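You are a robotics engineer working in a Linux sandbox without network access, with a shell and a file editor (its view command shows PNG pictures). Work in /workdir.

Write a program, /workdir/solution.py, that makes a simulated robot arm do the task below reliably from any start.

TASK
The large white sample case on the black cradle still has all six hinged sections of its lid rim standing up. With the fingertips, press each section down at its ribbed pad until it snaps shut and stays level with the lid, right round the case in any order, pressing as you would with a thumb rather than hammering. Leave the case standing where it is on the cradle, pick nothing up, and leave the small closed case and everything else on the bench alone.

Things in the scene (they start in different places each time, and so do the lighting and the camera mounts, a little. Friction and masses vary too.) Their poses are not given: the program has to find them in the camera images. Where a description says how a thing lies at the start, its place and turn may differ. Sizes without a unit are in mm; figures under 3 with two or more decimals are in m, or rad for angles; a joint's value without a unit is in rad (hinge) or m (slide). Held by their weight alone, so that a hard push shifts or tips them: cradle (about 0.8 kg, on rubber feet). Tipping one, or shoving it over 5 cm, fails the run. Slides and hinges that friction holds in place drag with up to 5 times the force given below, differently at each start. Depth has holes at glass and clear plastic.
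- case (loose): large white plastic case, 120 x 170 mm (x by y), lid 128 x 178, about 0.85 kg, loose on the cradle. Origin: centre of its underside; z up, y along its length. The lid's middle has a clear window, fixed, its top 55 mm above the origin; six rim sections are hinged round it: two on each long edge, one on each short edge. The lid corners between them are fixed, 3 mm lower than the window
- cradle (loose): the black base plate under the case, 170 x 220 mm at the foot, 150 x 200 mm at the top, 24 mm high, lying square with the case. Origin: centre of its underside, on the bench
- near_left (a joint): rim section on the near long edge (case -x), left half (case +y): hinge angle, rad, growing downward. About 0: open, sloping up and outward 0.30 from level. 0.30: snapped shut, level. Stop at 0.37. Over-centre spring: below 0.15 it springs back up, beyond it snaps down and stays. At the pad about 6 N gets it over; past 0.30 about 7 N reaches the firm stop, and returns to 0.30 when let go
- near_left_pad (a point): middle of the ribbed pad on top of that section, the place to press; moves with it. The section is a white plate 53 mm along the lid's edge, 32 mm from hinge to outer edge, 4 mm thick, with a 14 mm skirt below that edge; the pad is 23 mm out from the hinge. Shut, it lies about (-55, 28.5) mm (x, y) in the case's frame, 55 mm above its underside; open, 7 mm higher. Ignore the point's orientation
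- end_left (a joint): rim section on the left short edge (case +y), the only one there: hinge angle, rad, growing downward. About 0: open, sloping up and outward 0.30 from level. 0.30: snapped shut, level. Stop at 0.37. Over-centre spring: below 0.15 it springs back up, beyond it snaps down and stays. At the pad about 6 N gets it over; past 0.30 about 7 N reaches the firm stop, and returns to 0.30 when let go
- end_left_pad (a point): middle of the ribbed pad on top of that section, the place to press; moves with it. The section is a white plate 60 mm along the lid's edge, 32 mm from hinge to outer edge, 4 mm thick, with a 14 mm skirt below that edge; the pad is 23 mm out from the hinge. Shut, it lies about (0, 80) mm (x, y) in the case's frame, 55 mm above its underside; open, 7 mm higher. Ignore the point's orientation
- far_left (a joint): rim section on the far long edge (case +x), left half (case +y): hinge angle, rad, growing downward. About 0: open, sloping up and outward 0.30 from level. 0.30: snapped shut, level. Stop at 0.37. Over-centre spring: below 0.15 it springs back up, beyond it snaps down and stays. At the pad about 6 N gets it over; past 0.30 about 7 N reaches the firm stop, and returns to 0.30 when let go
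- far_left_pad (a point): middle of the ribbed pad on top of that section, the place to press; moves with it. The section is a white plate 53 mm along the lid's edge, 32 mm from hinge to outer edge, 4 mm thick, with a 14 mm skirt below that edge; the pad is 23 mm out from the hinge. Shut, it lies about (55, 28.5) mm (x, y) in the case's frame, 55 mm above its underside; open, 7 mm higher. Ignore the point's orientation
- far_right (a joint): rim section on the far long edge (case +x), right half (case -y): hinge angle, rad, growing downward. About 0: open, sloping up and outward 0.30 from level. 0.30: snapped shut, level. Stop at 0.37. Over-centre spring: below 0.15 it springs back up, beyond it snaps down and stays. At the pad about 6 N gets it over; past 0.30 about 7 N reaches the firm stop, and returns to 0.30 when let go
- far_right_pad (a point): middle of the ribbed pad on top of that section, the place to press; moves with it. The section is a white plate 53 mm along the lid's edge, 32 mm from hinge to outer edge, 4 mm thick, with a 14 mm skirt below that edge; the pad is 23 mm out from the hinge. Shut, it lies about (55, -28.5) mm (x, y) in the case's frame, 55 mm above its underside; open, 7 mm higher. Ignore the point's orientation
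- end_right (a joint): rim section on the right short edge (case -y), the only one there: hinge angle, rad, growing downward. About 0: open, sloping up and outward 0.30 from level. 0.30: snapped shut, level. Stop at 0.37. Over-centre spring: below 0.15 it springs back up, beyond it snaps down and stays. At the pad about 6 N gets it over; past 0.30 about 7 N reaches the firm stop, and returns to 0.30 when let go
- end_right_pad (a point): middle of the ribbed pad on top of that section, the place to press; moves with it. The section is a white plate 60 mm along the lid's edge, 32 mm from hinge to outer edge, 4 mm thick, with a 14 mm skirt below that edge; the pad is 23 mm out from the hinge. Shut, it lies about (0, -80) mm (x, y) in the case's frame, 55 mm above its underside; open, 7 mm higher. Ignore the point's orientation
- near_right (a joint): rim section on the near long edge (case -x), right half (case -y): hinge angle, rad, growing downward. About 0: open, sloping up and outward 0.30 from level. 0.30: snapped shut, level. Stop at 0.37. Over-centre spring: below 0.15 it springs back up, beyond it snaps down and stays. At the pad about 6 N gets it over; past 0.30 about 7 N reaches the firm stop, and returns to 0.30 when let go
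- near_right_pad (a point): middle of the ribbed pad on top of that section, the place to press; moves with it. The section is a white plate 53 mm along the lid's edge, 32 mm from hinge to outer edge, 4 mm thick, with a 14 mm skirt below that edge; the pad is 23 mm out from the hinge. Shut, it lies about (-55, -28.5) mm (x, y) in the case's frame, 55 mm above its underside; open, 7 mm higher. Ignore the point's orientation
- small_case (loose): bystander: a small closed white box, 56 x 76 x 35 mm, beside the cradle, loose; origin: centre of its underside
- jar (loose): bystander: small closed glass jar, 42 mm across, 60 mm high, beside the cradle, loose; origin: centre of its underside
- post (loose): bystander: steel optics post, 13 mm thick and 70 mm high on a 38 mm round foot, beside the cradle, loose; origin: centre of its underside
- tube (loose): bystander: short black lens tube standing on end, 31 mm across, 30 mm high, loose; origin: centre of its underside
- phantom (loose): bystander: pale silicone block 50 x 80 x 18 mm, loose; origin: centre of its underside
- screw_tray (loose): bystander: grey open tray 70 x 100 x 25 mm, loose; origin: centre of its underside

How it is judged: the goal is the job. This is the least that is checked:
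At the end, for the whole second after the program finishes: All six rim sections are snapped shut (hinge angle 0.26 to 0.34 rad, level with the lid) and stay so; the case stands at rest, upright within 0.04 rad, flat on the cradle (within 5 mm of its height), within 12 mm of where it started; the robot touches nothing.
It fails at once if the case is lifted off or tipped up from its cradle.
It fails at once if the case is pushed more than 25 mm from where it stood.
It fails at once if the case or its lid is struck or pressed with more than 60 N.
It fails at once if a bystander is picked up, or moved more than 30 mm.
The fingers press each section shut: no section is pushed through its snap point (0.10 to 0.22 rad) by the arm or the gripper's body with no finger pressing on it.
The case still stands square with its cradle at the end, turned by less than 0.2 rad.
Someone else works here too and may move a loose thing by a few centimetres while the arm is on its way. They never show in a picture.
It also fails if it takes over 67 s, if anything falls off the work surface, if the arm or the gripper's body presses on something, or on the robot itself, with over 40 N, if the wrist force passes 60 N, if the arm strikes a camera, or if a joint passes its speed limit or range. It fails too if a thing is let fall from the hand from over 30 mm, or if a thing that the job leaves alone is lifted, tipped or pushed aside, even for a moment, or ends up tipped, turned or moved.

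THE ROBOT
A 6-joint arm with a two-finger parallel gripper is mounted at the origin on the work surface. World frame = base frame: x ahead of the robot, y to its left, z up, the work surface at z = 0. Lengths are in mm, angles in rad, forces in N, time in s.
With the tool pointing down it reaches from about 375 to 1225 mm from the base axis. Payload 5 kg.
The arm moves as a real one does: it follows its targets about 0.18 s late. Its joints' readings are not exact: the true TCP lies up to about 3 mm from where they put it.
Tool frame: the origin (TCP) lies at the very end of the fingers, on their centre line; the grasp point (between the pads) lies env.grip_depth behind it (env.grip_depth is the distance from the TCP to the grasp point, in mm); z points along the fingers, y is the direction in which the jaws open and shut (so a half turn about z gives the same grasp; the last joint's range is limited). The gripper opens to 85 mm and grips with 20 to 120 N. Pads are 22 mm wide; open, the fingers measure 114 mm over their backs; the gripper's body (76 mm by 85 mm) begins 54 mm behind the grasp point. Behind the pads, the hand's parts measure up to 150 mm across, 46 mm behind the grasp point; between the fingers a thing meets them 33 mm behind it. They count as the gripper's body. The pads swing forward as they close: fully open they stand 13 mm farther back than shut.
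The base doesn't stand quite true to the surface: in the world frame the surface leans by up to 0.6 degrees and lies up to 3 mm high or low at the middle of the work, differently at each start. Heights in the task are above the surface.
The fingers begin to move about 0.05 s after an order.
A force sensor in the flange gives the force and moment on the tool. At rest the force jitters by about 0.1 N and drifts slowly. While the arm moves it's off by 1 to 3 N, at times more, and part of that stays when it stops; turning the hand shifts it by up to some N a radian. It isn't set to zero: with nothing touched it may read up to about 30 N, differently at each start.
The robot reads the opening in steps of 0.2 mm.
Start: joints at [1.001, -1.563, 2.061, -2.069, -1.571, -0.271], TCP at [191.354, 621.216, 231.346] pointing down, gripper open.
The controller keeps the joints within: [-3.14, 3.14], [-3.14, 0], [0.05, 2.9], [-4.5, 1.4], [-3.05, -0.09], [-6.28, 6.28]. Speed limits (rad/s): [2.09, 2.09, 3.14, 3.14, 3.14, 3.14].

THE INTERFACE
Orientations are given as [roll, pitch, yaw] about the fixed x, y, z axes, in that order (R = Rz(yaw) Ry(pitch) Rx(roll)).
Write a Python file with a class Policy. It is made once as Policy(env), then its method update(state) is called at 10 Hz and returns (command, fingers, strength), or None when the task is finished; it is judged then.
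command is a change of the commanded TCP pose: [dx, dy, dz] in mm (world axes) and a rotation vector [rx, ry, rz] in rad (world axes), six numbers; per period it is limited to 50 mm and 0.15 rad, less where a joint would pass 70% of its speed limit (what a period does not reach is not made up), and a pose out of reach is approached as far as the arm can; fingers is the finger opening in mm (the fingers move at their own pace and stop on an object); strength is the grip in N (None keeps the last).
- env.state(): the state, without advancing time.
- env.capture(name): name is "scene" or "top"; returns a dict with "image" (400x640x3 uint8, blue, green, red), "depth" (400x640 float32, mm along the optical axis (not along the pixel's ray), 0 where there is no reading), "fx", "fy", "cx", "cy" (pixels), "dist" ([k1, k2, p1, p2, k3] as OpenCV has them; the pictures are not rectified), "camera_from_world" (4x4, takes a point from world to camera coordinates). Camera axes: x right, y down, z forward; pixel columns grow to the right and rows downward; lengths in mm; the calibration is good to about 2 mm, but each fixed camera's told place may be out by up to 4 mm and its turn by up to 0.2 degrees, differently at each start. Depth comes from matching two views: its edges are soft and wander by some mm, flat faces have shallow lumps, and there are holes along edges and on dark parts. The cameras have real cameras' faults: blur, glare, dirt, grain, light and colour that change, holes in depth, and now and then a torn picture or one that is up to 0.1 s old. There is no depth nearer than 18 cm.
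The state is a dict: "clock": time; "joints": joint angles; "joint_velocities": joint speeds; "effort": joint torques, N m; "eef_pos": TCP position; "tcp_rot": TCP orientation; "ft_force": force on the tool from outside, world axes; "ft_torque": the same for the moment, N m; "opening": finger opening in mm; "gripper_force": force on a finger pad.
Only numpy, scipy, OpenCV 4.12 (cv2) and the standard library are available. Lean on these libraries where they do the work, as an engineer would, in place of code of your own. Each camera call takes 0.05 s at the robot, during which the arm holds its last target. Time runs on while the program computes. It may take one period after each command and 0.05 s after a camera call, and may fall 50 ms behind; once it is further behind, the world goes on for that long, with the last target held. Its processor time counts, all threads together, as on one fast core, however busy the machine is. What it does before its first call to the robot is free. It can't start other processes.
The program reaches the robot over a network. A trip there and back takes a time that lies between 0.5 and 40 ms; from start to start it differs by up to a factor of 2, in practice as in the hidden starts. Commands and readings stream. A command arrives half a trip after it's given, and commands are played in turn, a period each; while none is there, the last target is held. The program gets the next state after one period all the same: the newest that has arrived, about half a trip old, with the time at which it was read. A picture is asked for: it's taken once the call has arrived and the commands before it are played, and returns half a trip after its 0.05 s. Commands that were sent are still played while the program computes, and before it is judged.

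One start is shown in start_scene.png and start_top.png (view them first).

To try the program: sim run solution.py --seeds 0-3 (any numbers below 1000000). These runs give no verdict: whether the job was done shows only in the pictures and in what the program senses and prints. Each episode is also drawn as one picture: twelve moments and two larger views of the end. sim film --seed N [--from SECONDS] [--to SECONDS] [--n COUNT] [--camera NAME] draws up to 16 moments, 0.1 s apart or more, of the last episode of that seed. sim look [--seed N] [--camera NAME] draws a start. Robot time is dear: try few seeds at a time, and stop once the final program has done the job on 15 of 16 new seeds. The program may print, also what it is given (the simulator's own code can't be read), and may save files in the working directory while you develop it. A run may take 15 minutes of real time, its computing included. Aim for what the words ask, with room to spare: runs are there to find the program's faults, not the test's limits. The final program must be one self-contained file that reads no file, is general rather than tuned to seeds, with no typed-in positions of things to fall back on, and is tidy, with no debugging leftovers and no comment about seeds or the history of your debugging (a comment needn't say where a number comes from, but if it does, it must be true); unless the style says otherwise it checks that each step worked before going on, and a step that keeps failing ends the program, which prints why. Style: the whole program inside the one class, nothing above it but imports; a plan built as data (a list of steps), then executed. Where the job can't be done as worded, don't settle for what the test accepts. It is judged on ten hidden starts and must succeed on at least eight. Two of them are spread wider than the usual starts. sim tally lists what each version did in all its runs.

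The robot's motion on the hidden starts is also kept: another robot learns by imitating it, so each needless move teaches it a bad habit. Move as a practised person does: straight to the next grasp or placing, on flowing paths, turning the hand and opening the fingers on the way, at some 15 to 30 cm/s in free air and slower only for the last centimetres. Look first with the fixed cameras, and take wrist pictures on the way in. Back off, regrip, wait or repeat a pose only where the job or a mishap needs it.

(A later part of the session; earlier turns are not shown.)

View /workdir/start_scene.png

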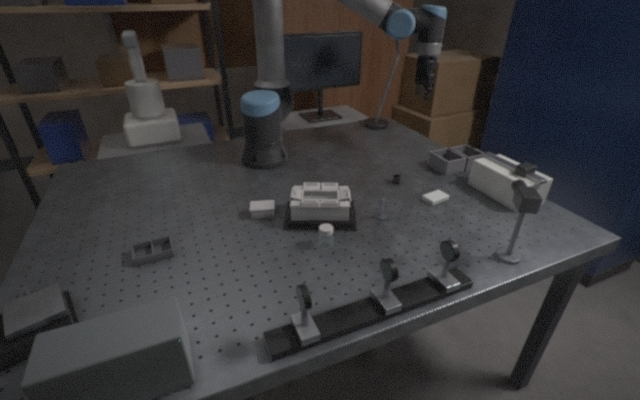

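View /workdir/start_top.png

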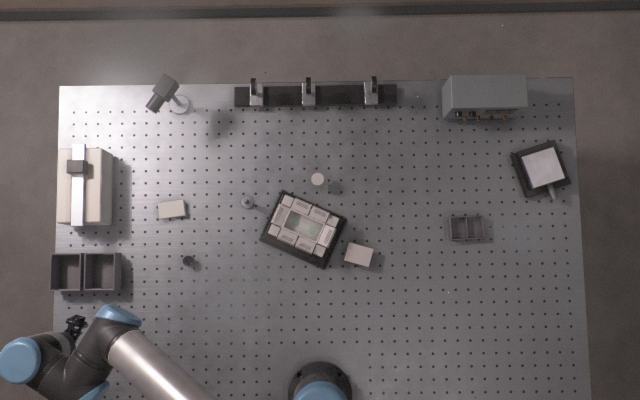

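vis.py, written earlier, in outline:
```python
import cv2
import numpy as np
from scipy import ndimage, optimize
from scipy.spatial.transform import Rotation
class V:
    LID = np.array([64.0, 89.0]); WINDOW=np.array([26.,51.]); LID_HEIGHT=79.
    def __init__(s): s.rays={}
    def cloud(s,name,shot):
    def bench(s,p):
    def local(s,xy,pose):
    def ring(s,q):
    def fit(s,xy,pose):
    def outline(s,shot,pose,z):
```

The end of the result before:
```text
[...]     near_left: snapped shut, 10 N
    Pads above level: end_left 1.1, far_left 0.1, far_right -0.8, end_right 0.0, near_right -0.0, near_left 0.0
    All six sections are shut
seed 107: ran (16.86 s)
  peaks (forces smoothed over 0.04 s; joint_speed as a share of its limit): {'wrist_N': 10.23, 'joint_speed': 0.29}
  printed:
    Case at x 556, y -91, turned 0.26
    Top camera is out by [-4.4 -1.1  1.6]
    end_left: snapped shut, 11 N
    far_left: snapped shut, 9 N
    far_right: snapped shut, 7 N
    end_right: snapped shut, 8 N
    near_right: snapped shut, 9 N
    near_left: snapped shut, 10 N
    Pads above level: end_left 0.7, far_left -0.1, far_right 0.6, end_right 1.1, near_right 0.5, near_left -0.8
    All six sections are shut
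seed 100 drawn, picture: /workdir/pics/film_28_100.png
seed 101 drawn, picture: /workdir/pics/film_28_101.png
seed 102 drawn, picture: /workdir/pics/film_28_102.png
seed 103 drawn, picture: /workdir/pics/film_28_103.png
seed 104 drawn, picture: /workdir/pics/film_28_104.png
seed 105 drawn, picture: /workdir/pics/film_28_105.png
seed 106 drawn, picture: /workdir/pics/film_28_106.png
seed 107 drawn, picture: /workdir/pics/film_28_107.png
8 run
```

```bash
cd /workdir; sim run solution.py --seeds 108-115 | grep -v drawn; python3 - <<'E'
import cv2,glob,numpy as np
T=[]
for s in range(100,116):
    im=cv2.imread(glob.glob(f'pics/film_*_{s}.png')[0]);T.append(cv2.resize(im[840:1020,770:1010],None,fx=1.8,fy=1.8,interpolation=cv2.INTER_CUBIC))
cv2.imwrite('a.png',np.vstack([np.hstack(T[i:i+4]) for i in range(0,16,4)]))
E
sim tally
```

View /workdir/a.png

View /workdir/pics/film_28_103.png

```text
seed 108: ran (16.83 s)
  peaks (forces smoothed over 0.04 s; joint_speed as a share of its limit): {'wrist_N': 10.89, 'joint_speed': 0.25}
  printed:
    Case at x 523, y 48, turned -0.17
    Top camera is out by [-4.2 -1.   0.5]
    end_left: snapped shut, 7 N
    far_left: snapped shut, 8 N
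    far_right: snapped shut, 8 N
    end_right: snapped shut, 8 N
    near_right: snapped shut, 9 N
    near_left: snapped shut, 10 N
    Pads above level: end_left -0.7, far_left 0.9, far_right -0.2, end_right -0.4, near_right 0.6, near_left 0.1
    All six sections are shut
seed 109: ran (17.22 s)
  peaks (forces smoothed over 0.04 s; joint_speed as a share of its limit): {'wrist_N': 11.21, 'joint_speed': 0.26}
  printed:
    Case at x 632, y -5, turned -0.18
    Top camera is out by [-3.9 -3.5  1.9]
    near_left: snapped shut, 10 N
    end_left: snapped shut, 10 N
    far_left: snapped shut, 9 N
    far_right: snapped shut, 8 N
    end_right: snapped shut, 8 N
    near_right: snapped shut, 11 N
    Pads above level: end_left -1.7, far_left -0.7, far_right 0.9, end_right 0.1, near_right -1.1, near_left 1.9
    All six sections are shut
seed 110: ran (16.84 s)
  peaks (forces smoothed over 0.04 s; joint_speed as a share of its limit): {'wrist_N': 10.33, 'joint_speed': 0.23}
  printed:
    Case at x 601, y 96, turned -0.00
    Top camera is out by [-10.   -1.8  -6.3]
    end_left: snapped shut, 10 N
    far_left: snapped shut, 8 N
    far_right: snapped shut, 7 N
    end_right: snapped shut, 8 N
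    near_right: snapped shut, 9 N
    near_left: snapped shut, 9 N
    Pads above level: end_left 1.1, far_left 0.4, far_right 0.0, end_right 0.8, near_right -0.3, near_left -1.5
    All six sections are shut
seed 111: ran (16.75 s)
  peaks (forces smoothed over 0.04 s; joint_speed as a share of its limit): {'wrist_N': 10.73, 'joint_speed': 0.3}
  printed:
    Case at x 501, y -78, turned 0.17
    Top camera is out by [-2.7 -1.8 -2.6]
    end_left: snapped shut, 10 N
    far_left: snapped shut, 9 N
    far_right: snapped shut, 7 N
    end_right: snapped shut, 8 N
    near_right: snapped shut, 8 N
    near_left: snapped shut, 10 N
    Pads above level: end_left -1.9, far_left 1.6, far_right 0.1, end_right 0.9, near_right -0.3, near_left 0.2
    All six sections are shut
seed 112: ran (17.12 s)
  peaks (forces smoothed over 0.04 s; joint_speed as a share of its limit): {'wrist_N': 11.22, 'joint_speed': 0.27}
  printed:
    Case at x 586, y -5, turned -0.53
    Top camera is out by [-1.9  7.  -0.1]
    near_left: snapped shut, 10 N
    end_left: snapped shut, 8 N
    far_left: snapped shut, 9 N
    far_right: snapped shut, 7 N
    end_right: snapped shut, 11 N
    near_right: snapped shut, 9 N
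    Pads above level: end_left -0.2, far_left 1.0, far_right -0.2, end_right 0.4, near_right 0.2, near_left -1.6
    All six sections are shut
seed 113: ran (16.67 s)
  peaks (forces smoothed over 0.04 s; joint_speed as a share of its limit): {'wrist_N': 10.62, 'joint_speed': 0.24}
  printed:
    Case at x 634, y 52, turned 0.12
    Top camera is out by [1.3 4.  0.6]
    end_left: snapped shut, 8 N
    far_left: snapped shut, 8 N
    far_right: snapped shut, 9 N
    end_right: snapped shut, 8 N
    near_right: snapped shut, 10 N
    near_left: snapped shut, 9 N
    Pads above level: end_left -0.1, far_left 0.8, far_right 0.0, end_right 0.6, near_right -0.4, near_left 0.2
    All six sections are shut
seed 114: ran (17.0 s)
  peaks (forces smoothed over 0.04 s; joint_speed as a share of its limit): {'wrist_N': 11.3, 'joint_speed': 0.24}
  printed:
    Case at x 644, y 46, turned 0.22
    Top camera is out by [-4.3 -0.8 -7.2]
    end_left: snapped shut, 8 N
    far_left: snapped shut, 7 N
    far_right: snapped shut, 7 N
    end_right: snapped shut, 8 N
    near_right: snapped shut, 11 N
    near_left: snapped shut, 9 N
    Pads above level: end_left -1.9, far_left -0.2, far_right -0.1, end_right -1.0, near_right -0.1, near_left -0.2
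    All six sections are shut
seed 115: ran (16.85 s)
  peaks (forces smoothed over 0.04 s; joint_speed as a share of its limit): {'wrist_N': 10.56, 'joint_speed': 0.29}
  printed:
    Case at x 535, y -14, turned 0.35
    Top camera is out by [-6.5  5.  -2.8]
    end_left: snapped shut, 10 N
    far_left: snapped shut, 8 N
    far_right: snapped shut, 9 N
    end_right: snapped shut, 7 N
    near_right: snapped shut, 11 N
    near_left: snapped shut, 10 N
    Pads above level: end_left 0.6, far_left 0.7, far_right 1.0, end_right -1.3, near_right 1.5, near_left -0.5
    All six sections are shut
8 run
version 1, grab.py: 6 runs, on seeds 0-5; peak wrist force 0 N, highest fall 0 mm, largest shift of a thing to be left alone 0 mm
version 2, exp.py: 2 runs, on seeds 1-2; peak wrist force 28 N, highest fall 0 mm, largest shift of a thing to be left alone 2 mm
version 3, dev.py: 4 runs, on seeds 0-3; peak wrist force 12 N, highest fall 0 mm, largest shift of a thing to be left alone 2 mm
version 4, dev.py: 6 runs, on seeds 4-9; peak wrist force 12 N, highest fall 0 mm, largest shift of a thing to be left alone 2 mm
version 5, dev2.py: 2 runs, on seeds 10-11; peak wrist force 29 N, highest fall 0 mm, largest shift of a thing to be left alone 2 mm
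version 6, solution.py as it stands: 16 runs, on seeds 100-115; peak wrist force 12 N, highest fall 0 mm, largest shift of a thing to be left alone 2 mm
```

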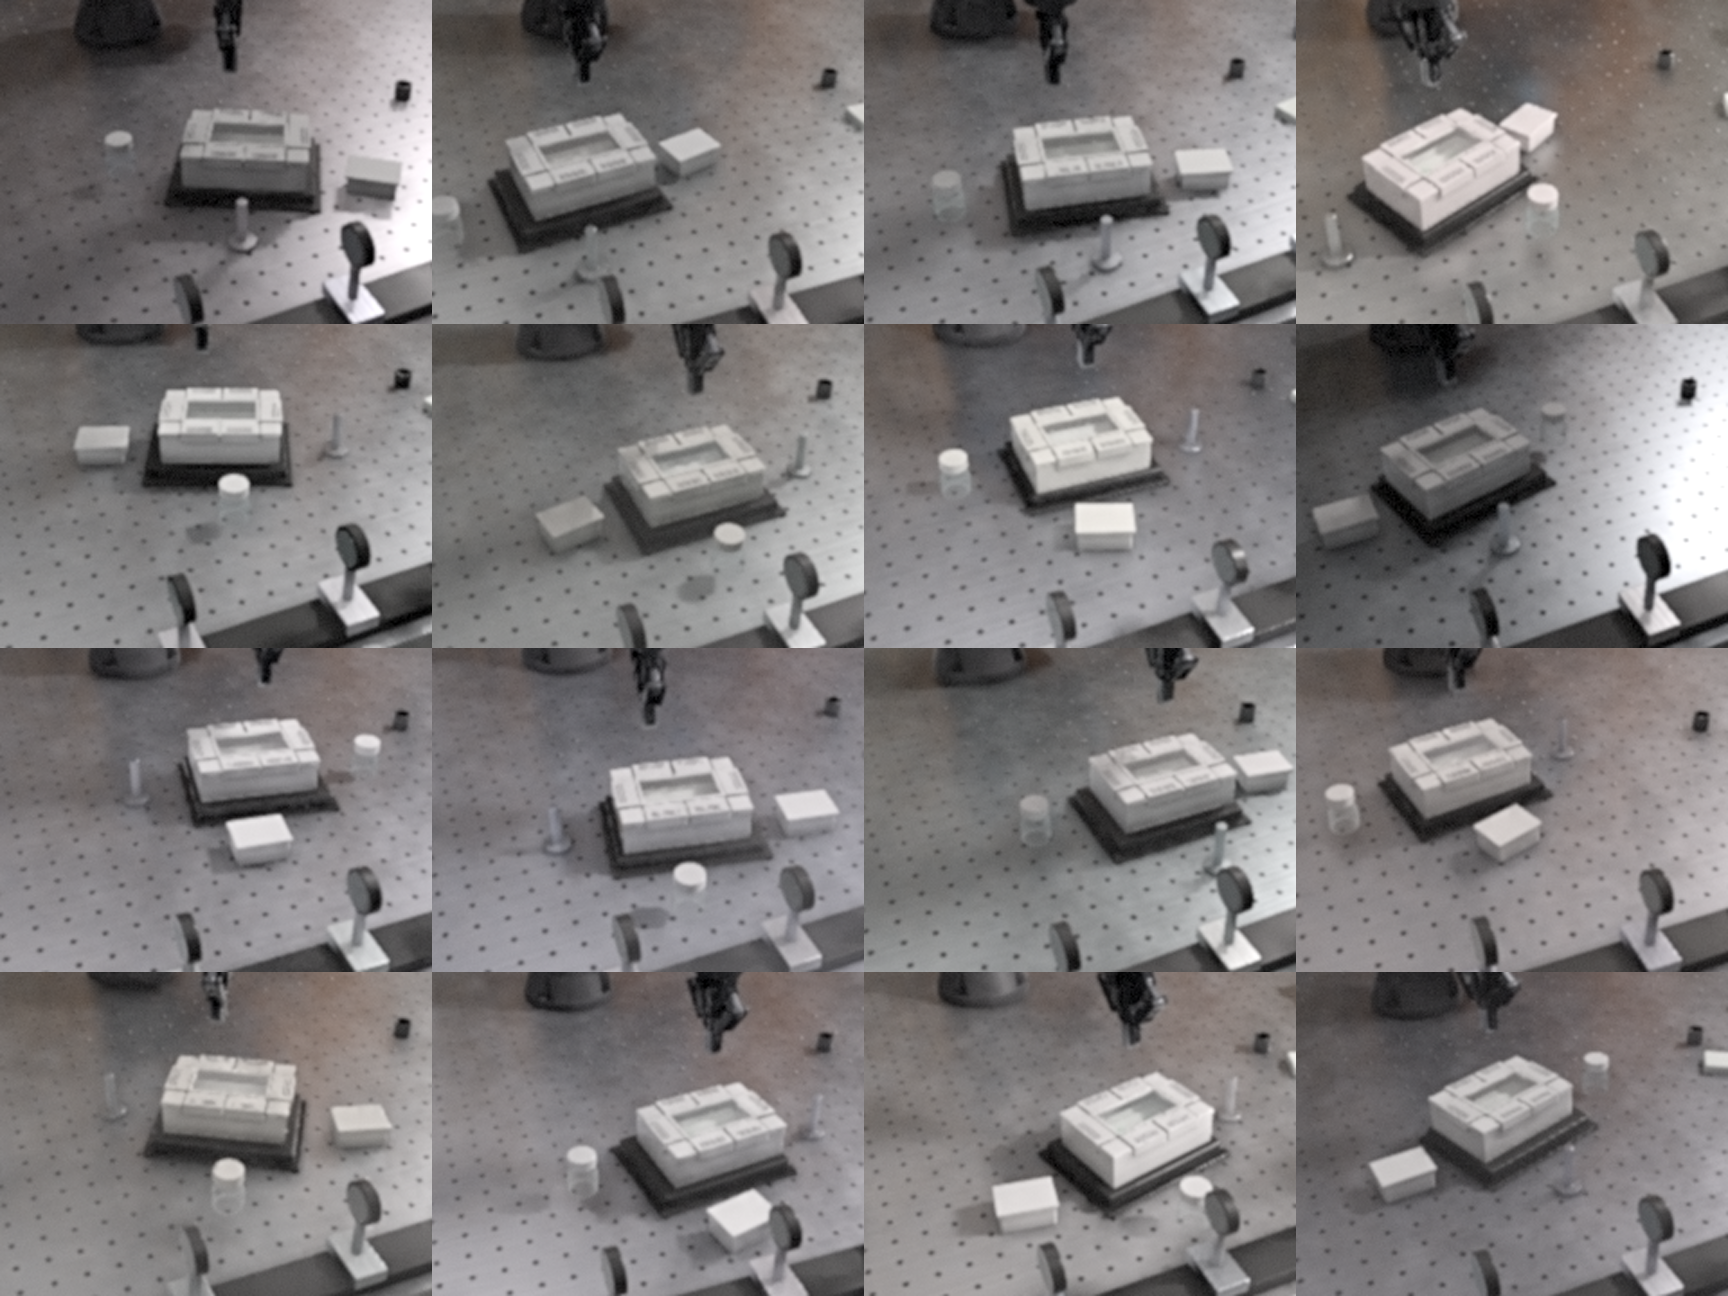

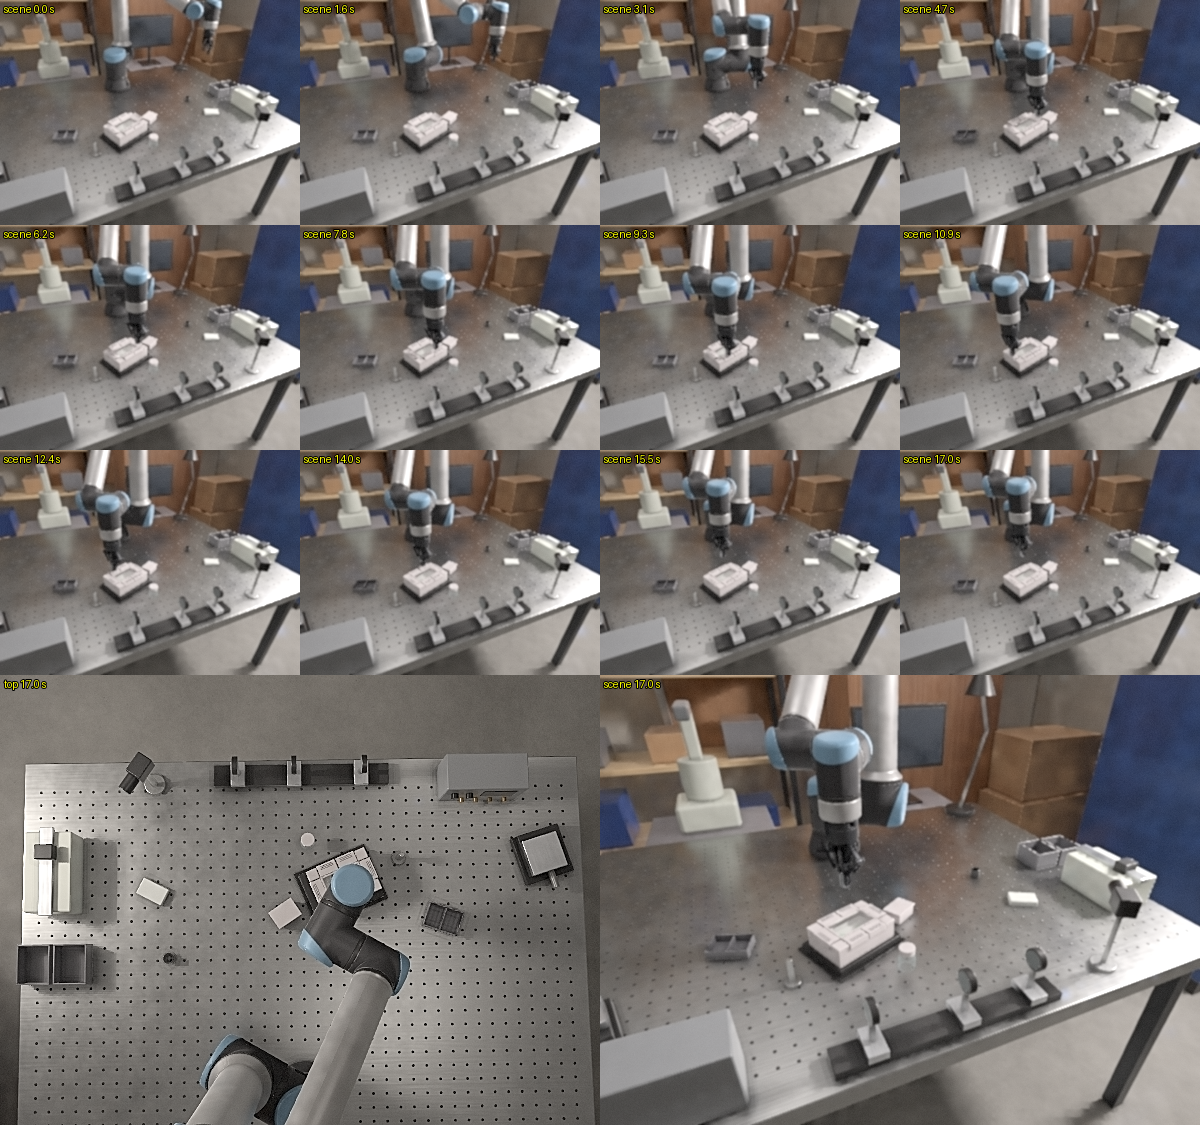

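```bash
cd /workdir; cat > v5.py <<'E'
from vis import *
import pickle,glob
np.set_printoptions(precision=2,suppress=True,linewidth=170)
g=lambda s:cv2.GaussianBlur(cv2.cvtColor(s['image'],cv2.COLOR_BGR2GRAY).astype('f4'),(0,0),.7)
def sh(a,b,c,p,r):
    q=c['camera_from_world']@np.r_[p,1];u=int(q[0]/q[2]*c['fx']+c['cx']);v=int(q[1]/q[2]*c['fy']+c['cy'])
    try:
        cc,W=cv2.findTransformECC(a[v-r:v+r,u-r:u+r],b[v-r:v+r,u-r:u+r],np.eye(2,3,dtype='f4'),cv2.MOTION_TRANSLATION,(3,50,1e-5),None,1);return W[:,2]*q[2]/c['fx'],round(cc,2)
    except cv2.error:return None
for n in(541,563):
    pose,log,shots=pickle.load(open(f'data/e_{n}.pkl','rb'));v=V();t=shots[0][3]
    p=v.cloud('top',t);b=v.bench(p);P=np.zeros((400,640,3));P[t['depth']>0]=p
    h=cv2.blur(P[...,2]-P[...,:2]@b[:2]-b[2],(3,3));L,k=ndimage.label((h>10)&(P[...,0]>380)&(P[...,0]<800)&(abs(P[...,1])<550))
    for i in range(1,k+1):
        if (L==i).sum()>15: c=P[L==i].mean(0);print(n,c,(L==i).sum(),sh(g(t),g(shots[-1][3]),t,c,16))
    for q in[(60,-85),(60,85),(60,0)]:
        c=Rotation.from_euler('z',pose[2]).apply([*q,76])+[*pose[:2],0];print(' case',q,[sh(g(t),g(shots[j][3]),t,c,9) for j in(1,6,7)])
E
python3 v5.py
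cat > idle.py <<'E'
import numpy as np
class Policy:
    def __init__(s,env): pass
    def update(s,st): return None if st['clock']>17 else (np.zeros(6),85,None)
E
sim run idle.py --seeds 1-2; sim tally | tail -1
```

```text
541 [792.87  92.9    6.47] 19 (array([-0.02,  0.01]), 1.0)
541 [664.41  82.08  21.  ] 55 (array([-0.05, -0.02]), 1.0)
541 [ 631.05 -179.66   23.3 ] 493 (array([-0.  , -0.15]), 1.0)
541 [534.43  -9.    56.81] 2683 None
541 [620.28 273.44   8.84] 25 (array([0.01, 0.04]), 0.99)
541 [ 602.82 -500.06    8.04] 27 (array([ 0.05, -0.03]), 1.0)
541 [584.   416.68  13.14] 239 (array([0.03, 0.05]), 1.0)
541 [590.04 260.25   9.7 ] 61 (array([-0.02,  0.08]), 0.99)
541 [ 542.14 -486.28    8.84] 46 (array([-0.03, -0.06]), 1.0)
541 [ 525.1  -431.63    8.  ] 88 (array([0.09, 0.06]), 1.0)
541 [441.94 142.72  49.41] 107 (array([-0.01, -0.04]), 1.0)
541 [457.91 382.57  12.4 ] 31 (array([ 0.03, -0.08]), 1.0)
541 [450.14 401.65  11.7 ] 17 (array([ 0.02, -0.03]), 1.0)
 case (60, -85) [(array([-0.01, -0.07]), 1.0), (array([-0.06, -0.59]), 0.98), (array([ 0.21, -1.1 ]), 0.94)]
 case (60, 85) [None, (array([ 0.75, -0.18]), 0.97), (array([ 0.65, -0.84]), 0.96)]
 case (60, 0) [(array([-0.04, -0.21]), 0.99), (array([0.96, 1.74]), 0.9), (array([0.93, 1.05]), 0.86)]
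563 [704.34  -6.61  36.61] 597 (array([-0.02, -0.13]), 1.0)
563 [657.98 206.66  55.66] 132 (array([-0.07, -0.1 ]), 0.99)
563 [552.76  45.53  67.32] 2718 (array([-1.  ,  1.92]), 0.35)
563 [583.36 401.94  26.63] 411 (array([-0.19, -0.12]), 0.99)
563 [ 494.24 -428.61   16.24] 24 (array([-0.45, -0.25]), 0.84)
563 [474.82 417.11  23.9 ] 51 (array([ 0.17, -0.21]), 0.98)
563 [ 472.76 -475.07   17.13] 77 (array([-1.51,  0.57]), 0.84)
563 [ 476.34 -112.23   30.15] 77 (array([ 0.96, -0.96]), 0.67)
563 [ 468.88 -431.75   15.81] 16 (array([-0.2 ,  0.08]), 0.92)
563 [ 422.57 -282.65   15.  ] 16 (array([  4.18, -14.25]), 0.23)
563 [ 404.81 -289.54   16.53] 16 (array([-0.11, -0.01]), 0.89)
 case (60, -85) [(array([-0.37,  0.37]), 0.98), (array([-0.19, -2.15]), 0.97), (array([-0.06, -2.28]), 0.97)]
 case (60, 85) [None, (array([ 0.38, -0.66]), 0.98), (array([ 0.84, -1.21]), 0.96)]
 case (60, 0) [(array([ 0.59, -0.7 ]), 0.89), (array([ 0.19, -0.24]), 0.99), (array([ 0.53, -0.54]), 0.99)]
seed 1: ran (18.42 s)
  peaks (forces smoothed over 0.04 s; joint_speed as a share of its limit): {'wrist_N': 0.03, 'joint_speed': 0.0}
seed 2: ran (18.42 s)
  peaks (forces smoothed over 0.04 s; joint_speed as a share of its limit): {'wrist_N': 0.04, 'joint_speed': 0.0}
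seed 1 drawn, picture: /workdir/pics/film_38_1.png
seed 2 drawn, picture: /workdir/pics/film_38_2.png
2 run
version 7, idle.py: 2 runs, on seeds 1-2; peak wrist force 0 N, highest fall 0 mm, largest shift of a thing to be left alone 0 mm
```

```bash
cd /workdir; cat > v6.py <<'E'
exec(open('v5.py').read().split('for n in')[0])
rows=[]
for n in(541,563):
    pose,log,shots=pickle.load(open(f'data/e_{n}.pkl','rb'));t=shots[0][3];row=[]
    pose={541:np.r_[540.8,-10.5,.49],563:np.r_[562.6,49.3,-.45]}[n]
    for q in[(85,-110),(85,110),(-85,110)]:
        c=Rotation.from_euler('z',pose[2]).apply([*q,8])+[*pose[:2],0];print(n,'cradle',q,[sh(g(t),g(shots[j][3]),t,c,6) for j in(6,7)])
    for ci in(3,2):
        c=shots[0][ci];q=c['camera_from_world']@np.r_[pose[:2],50,1];u=int(q[0]/q[2]*c['fx']+c['cx']);v=int(q[1]/q[2]*c['fy']+c['cy'])
        a,b=[g(shots[j][ci])[v-60:v+60,u-70:u+70] for j in(0,7)];d=np.log(b+10)-np.log(a+10);d-=np.median(d)
        row.append(cv2.resize(np.clip(128+d*400,0,255).astype('u1'),None,fx=5,fy=5,interpolation=cv2.INTER_CUBIC))
    rows.append(np.hstack(row))
cv2.imwrite('a.png',np.vstack(rows))
E
python3 v6.py
```

View /workdir/a.png

```text
541 cradle (85, -110) [(array([-0.05, -0.01]), 1.0), (array([ 0.05, -0.08]), 1.0)]
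541 cradle (85, 110) [(array([1.89, 0.45]), 0.92), (array([ 1.88, -0.43]), 0.97)]
541 cradle (-85, 110) [None, None]
563 cradle (85, -110) [(array([-0.83, -0.09]), 0.98), (array([-0.17,  0.82]), 0.98)]
563 cradle (85, 110) [(array([ 0.21, -0.37]), 0.98), (array([-0.1 ,  0.15]), 0.95)]
563 cradle (-85, 110) [(array([ 0.05, 13.93]), 0.8), (array([-0.37, 18.44]), 0.75)]
```

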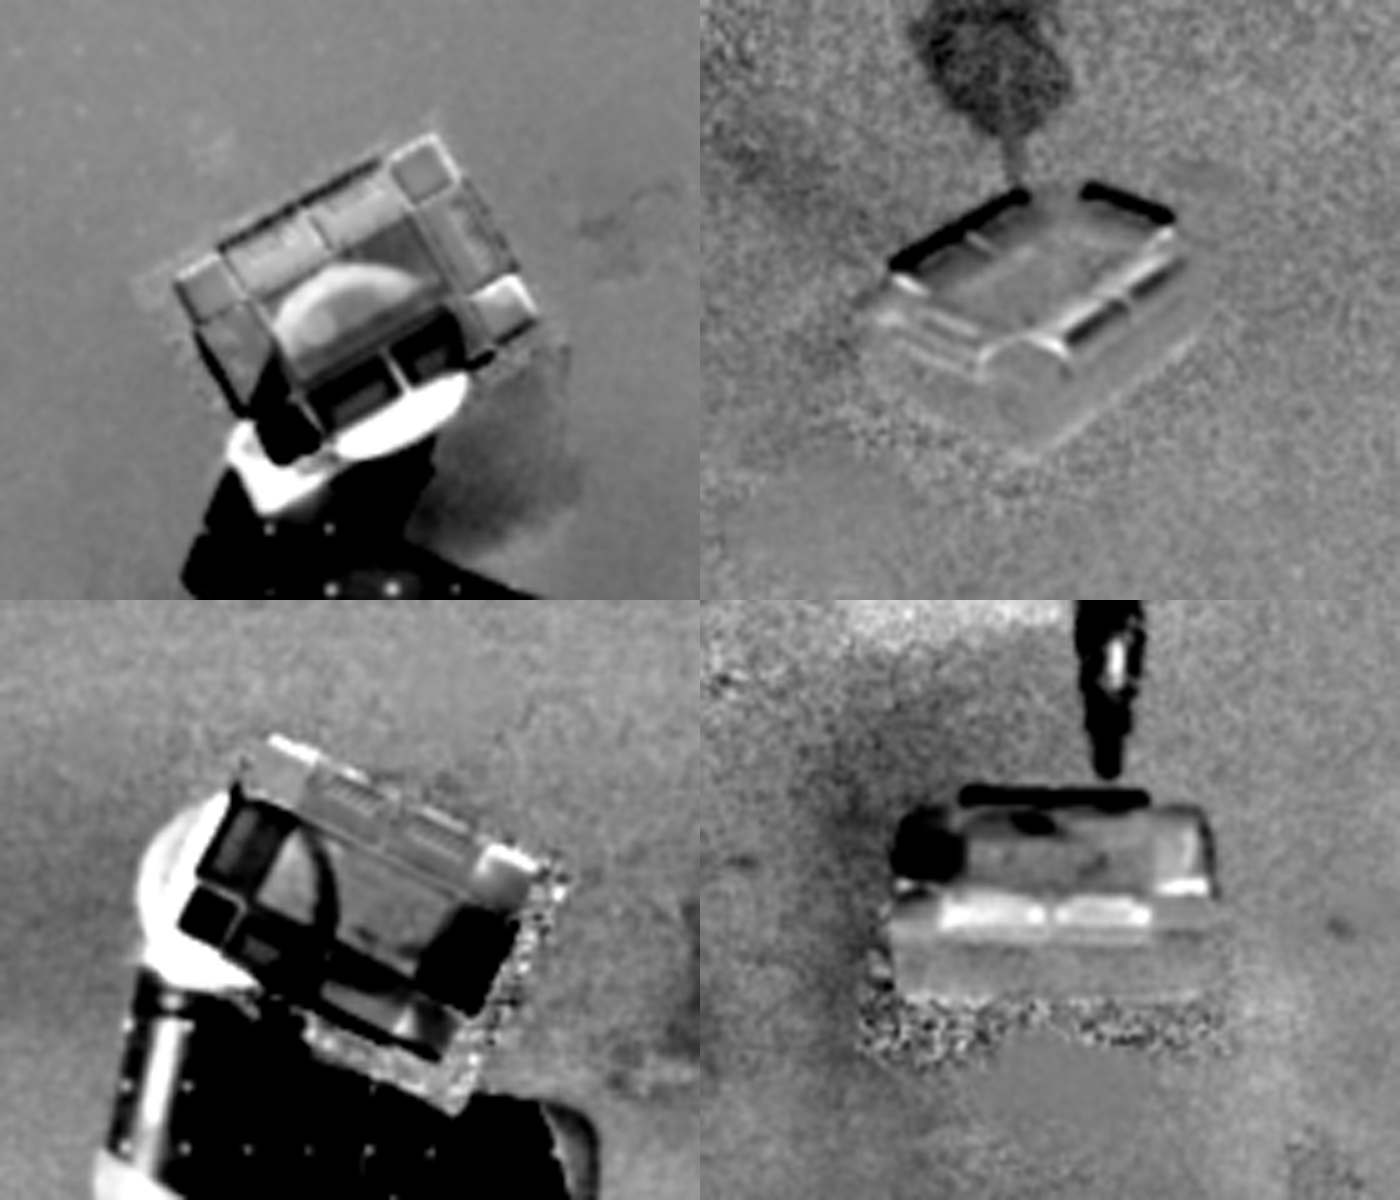

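```bash
cd /workdir; rm -rf data __pycache__ a.png b.png grab.py v.py v[2-6].py vis.py exp.py dev.py dev2.py tail.py fault.py idle.py; ls; sim tally | grep solution
```

```text
pics
solution.py
start_scene.png
start_top.png
version 6, solution.py as it stands: 16 runs, on seeds 100-115; peak wrist force 12 N, highest fall 0 mm, largest shift of a thing to be left alone 2 mm
```

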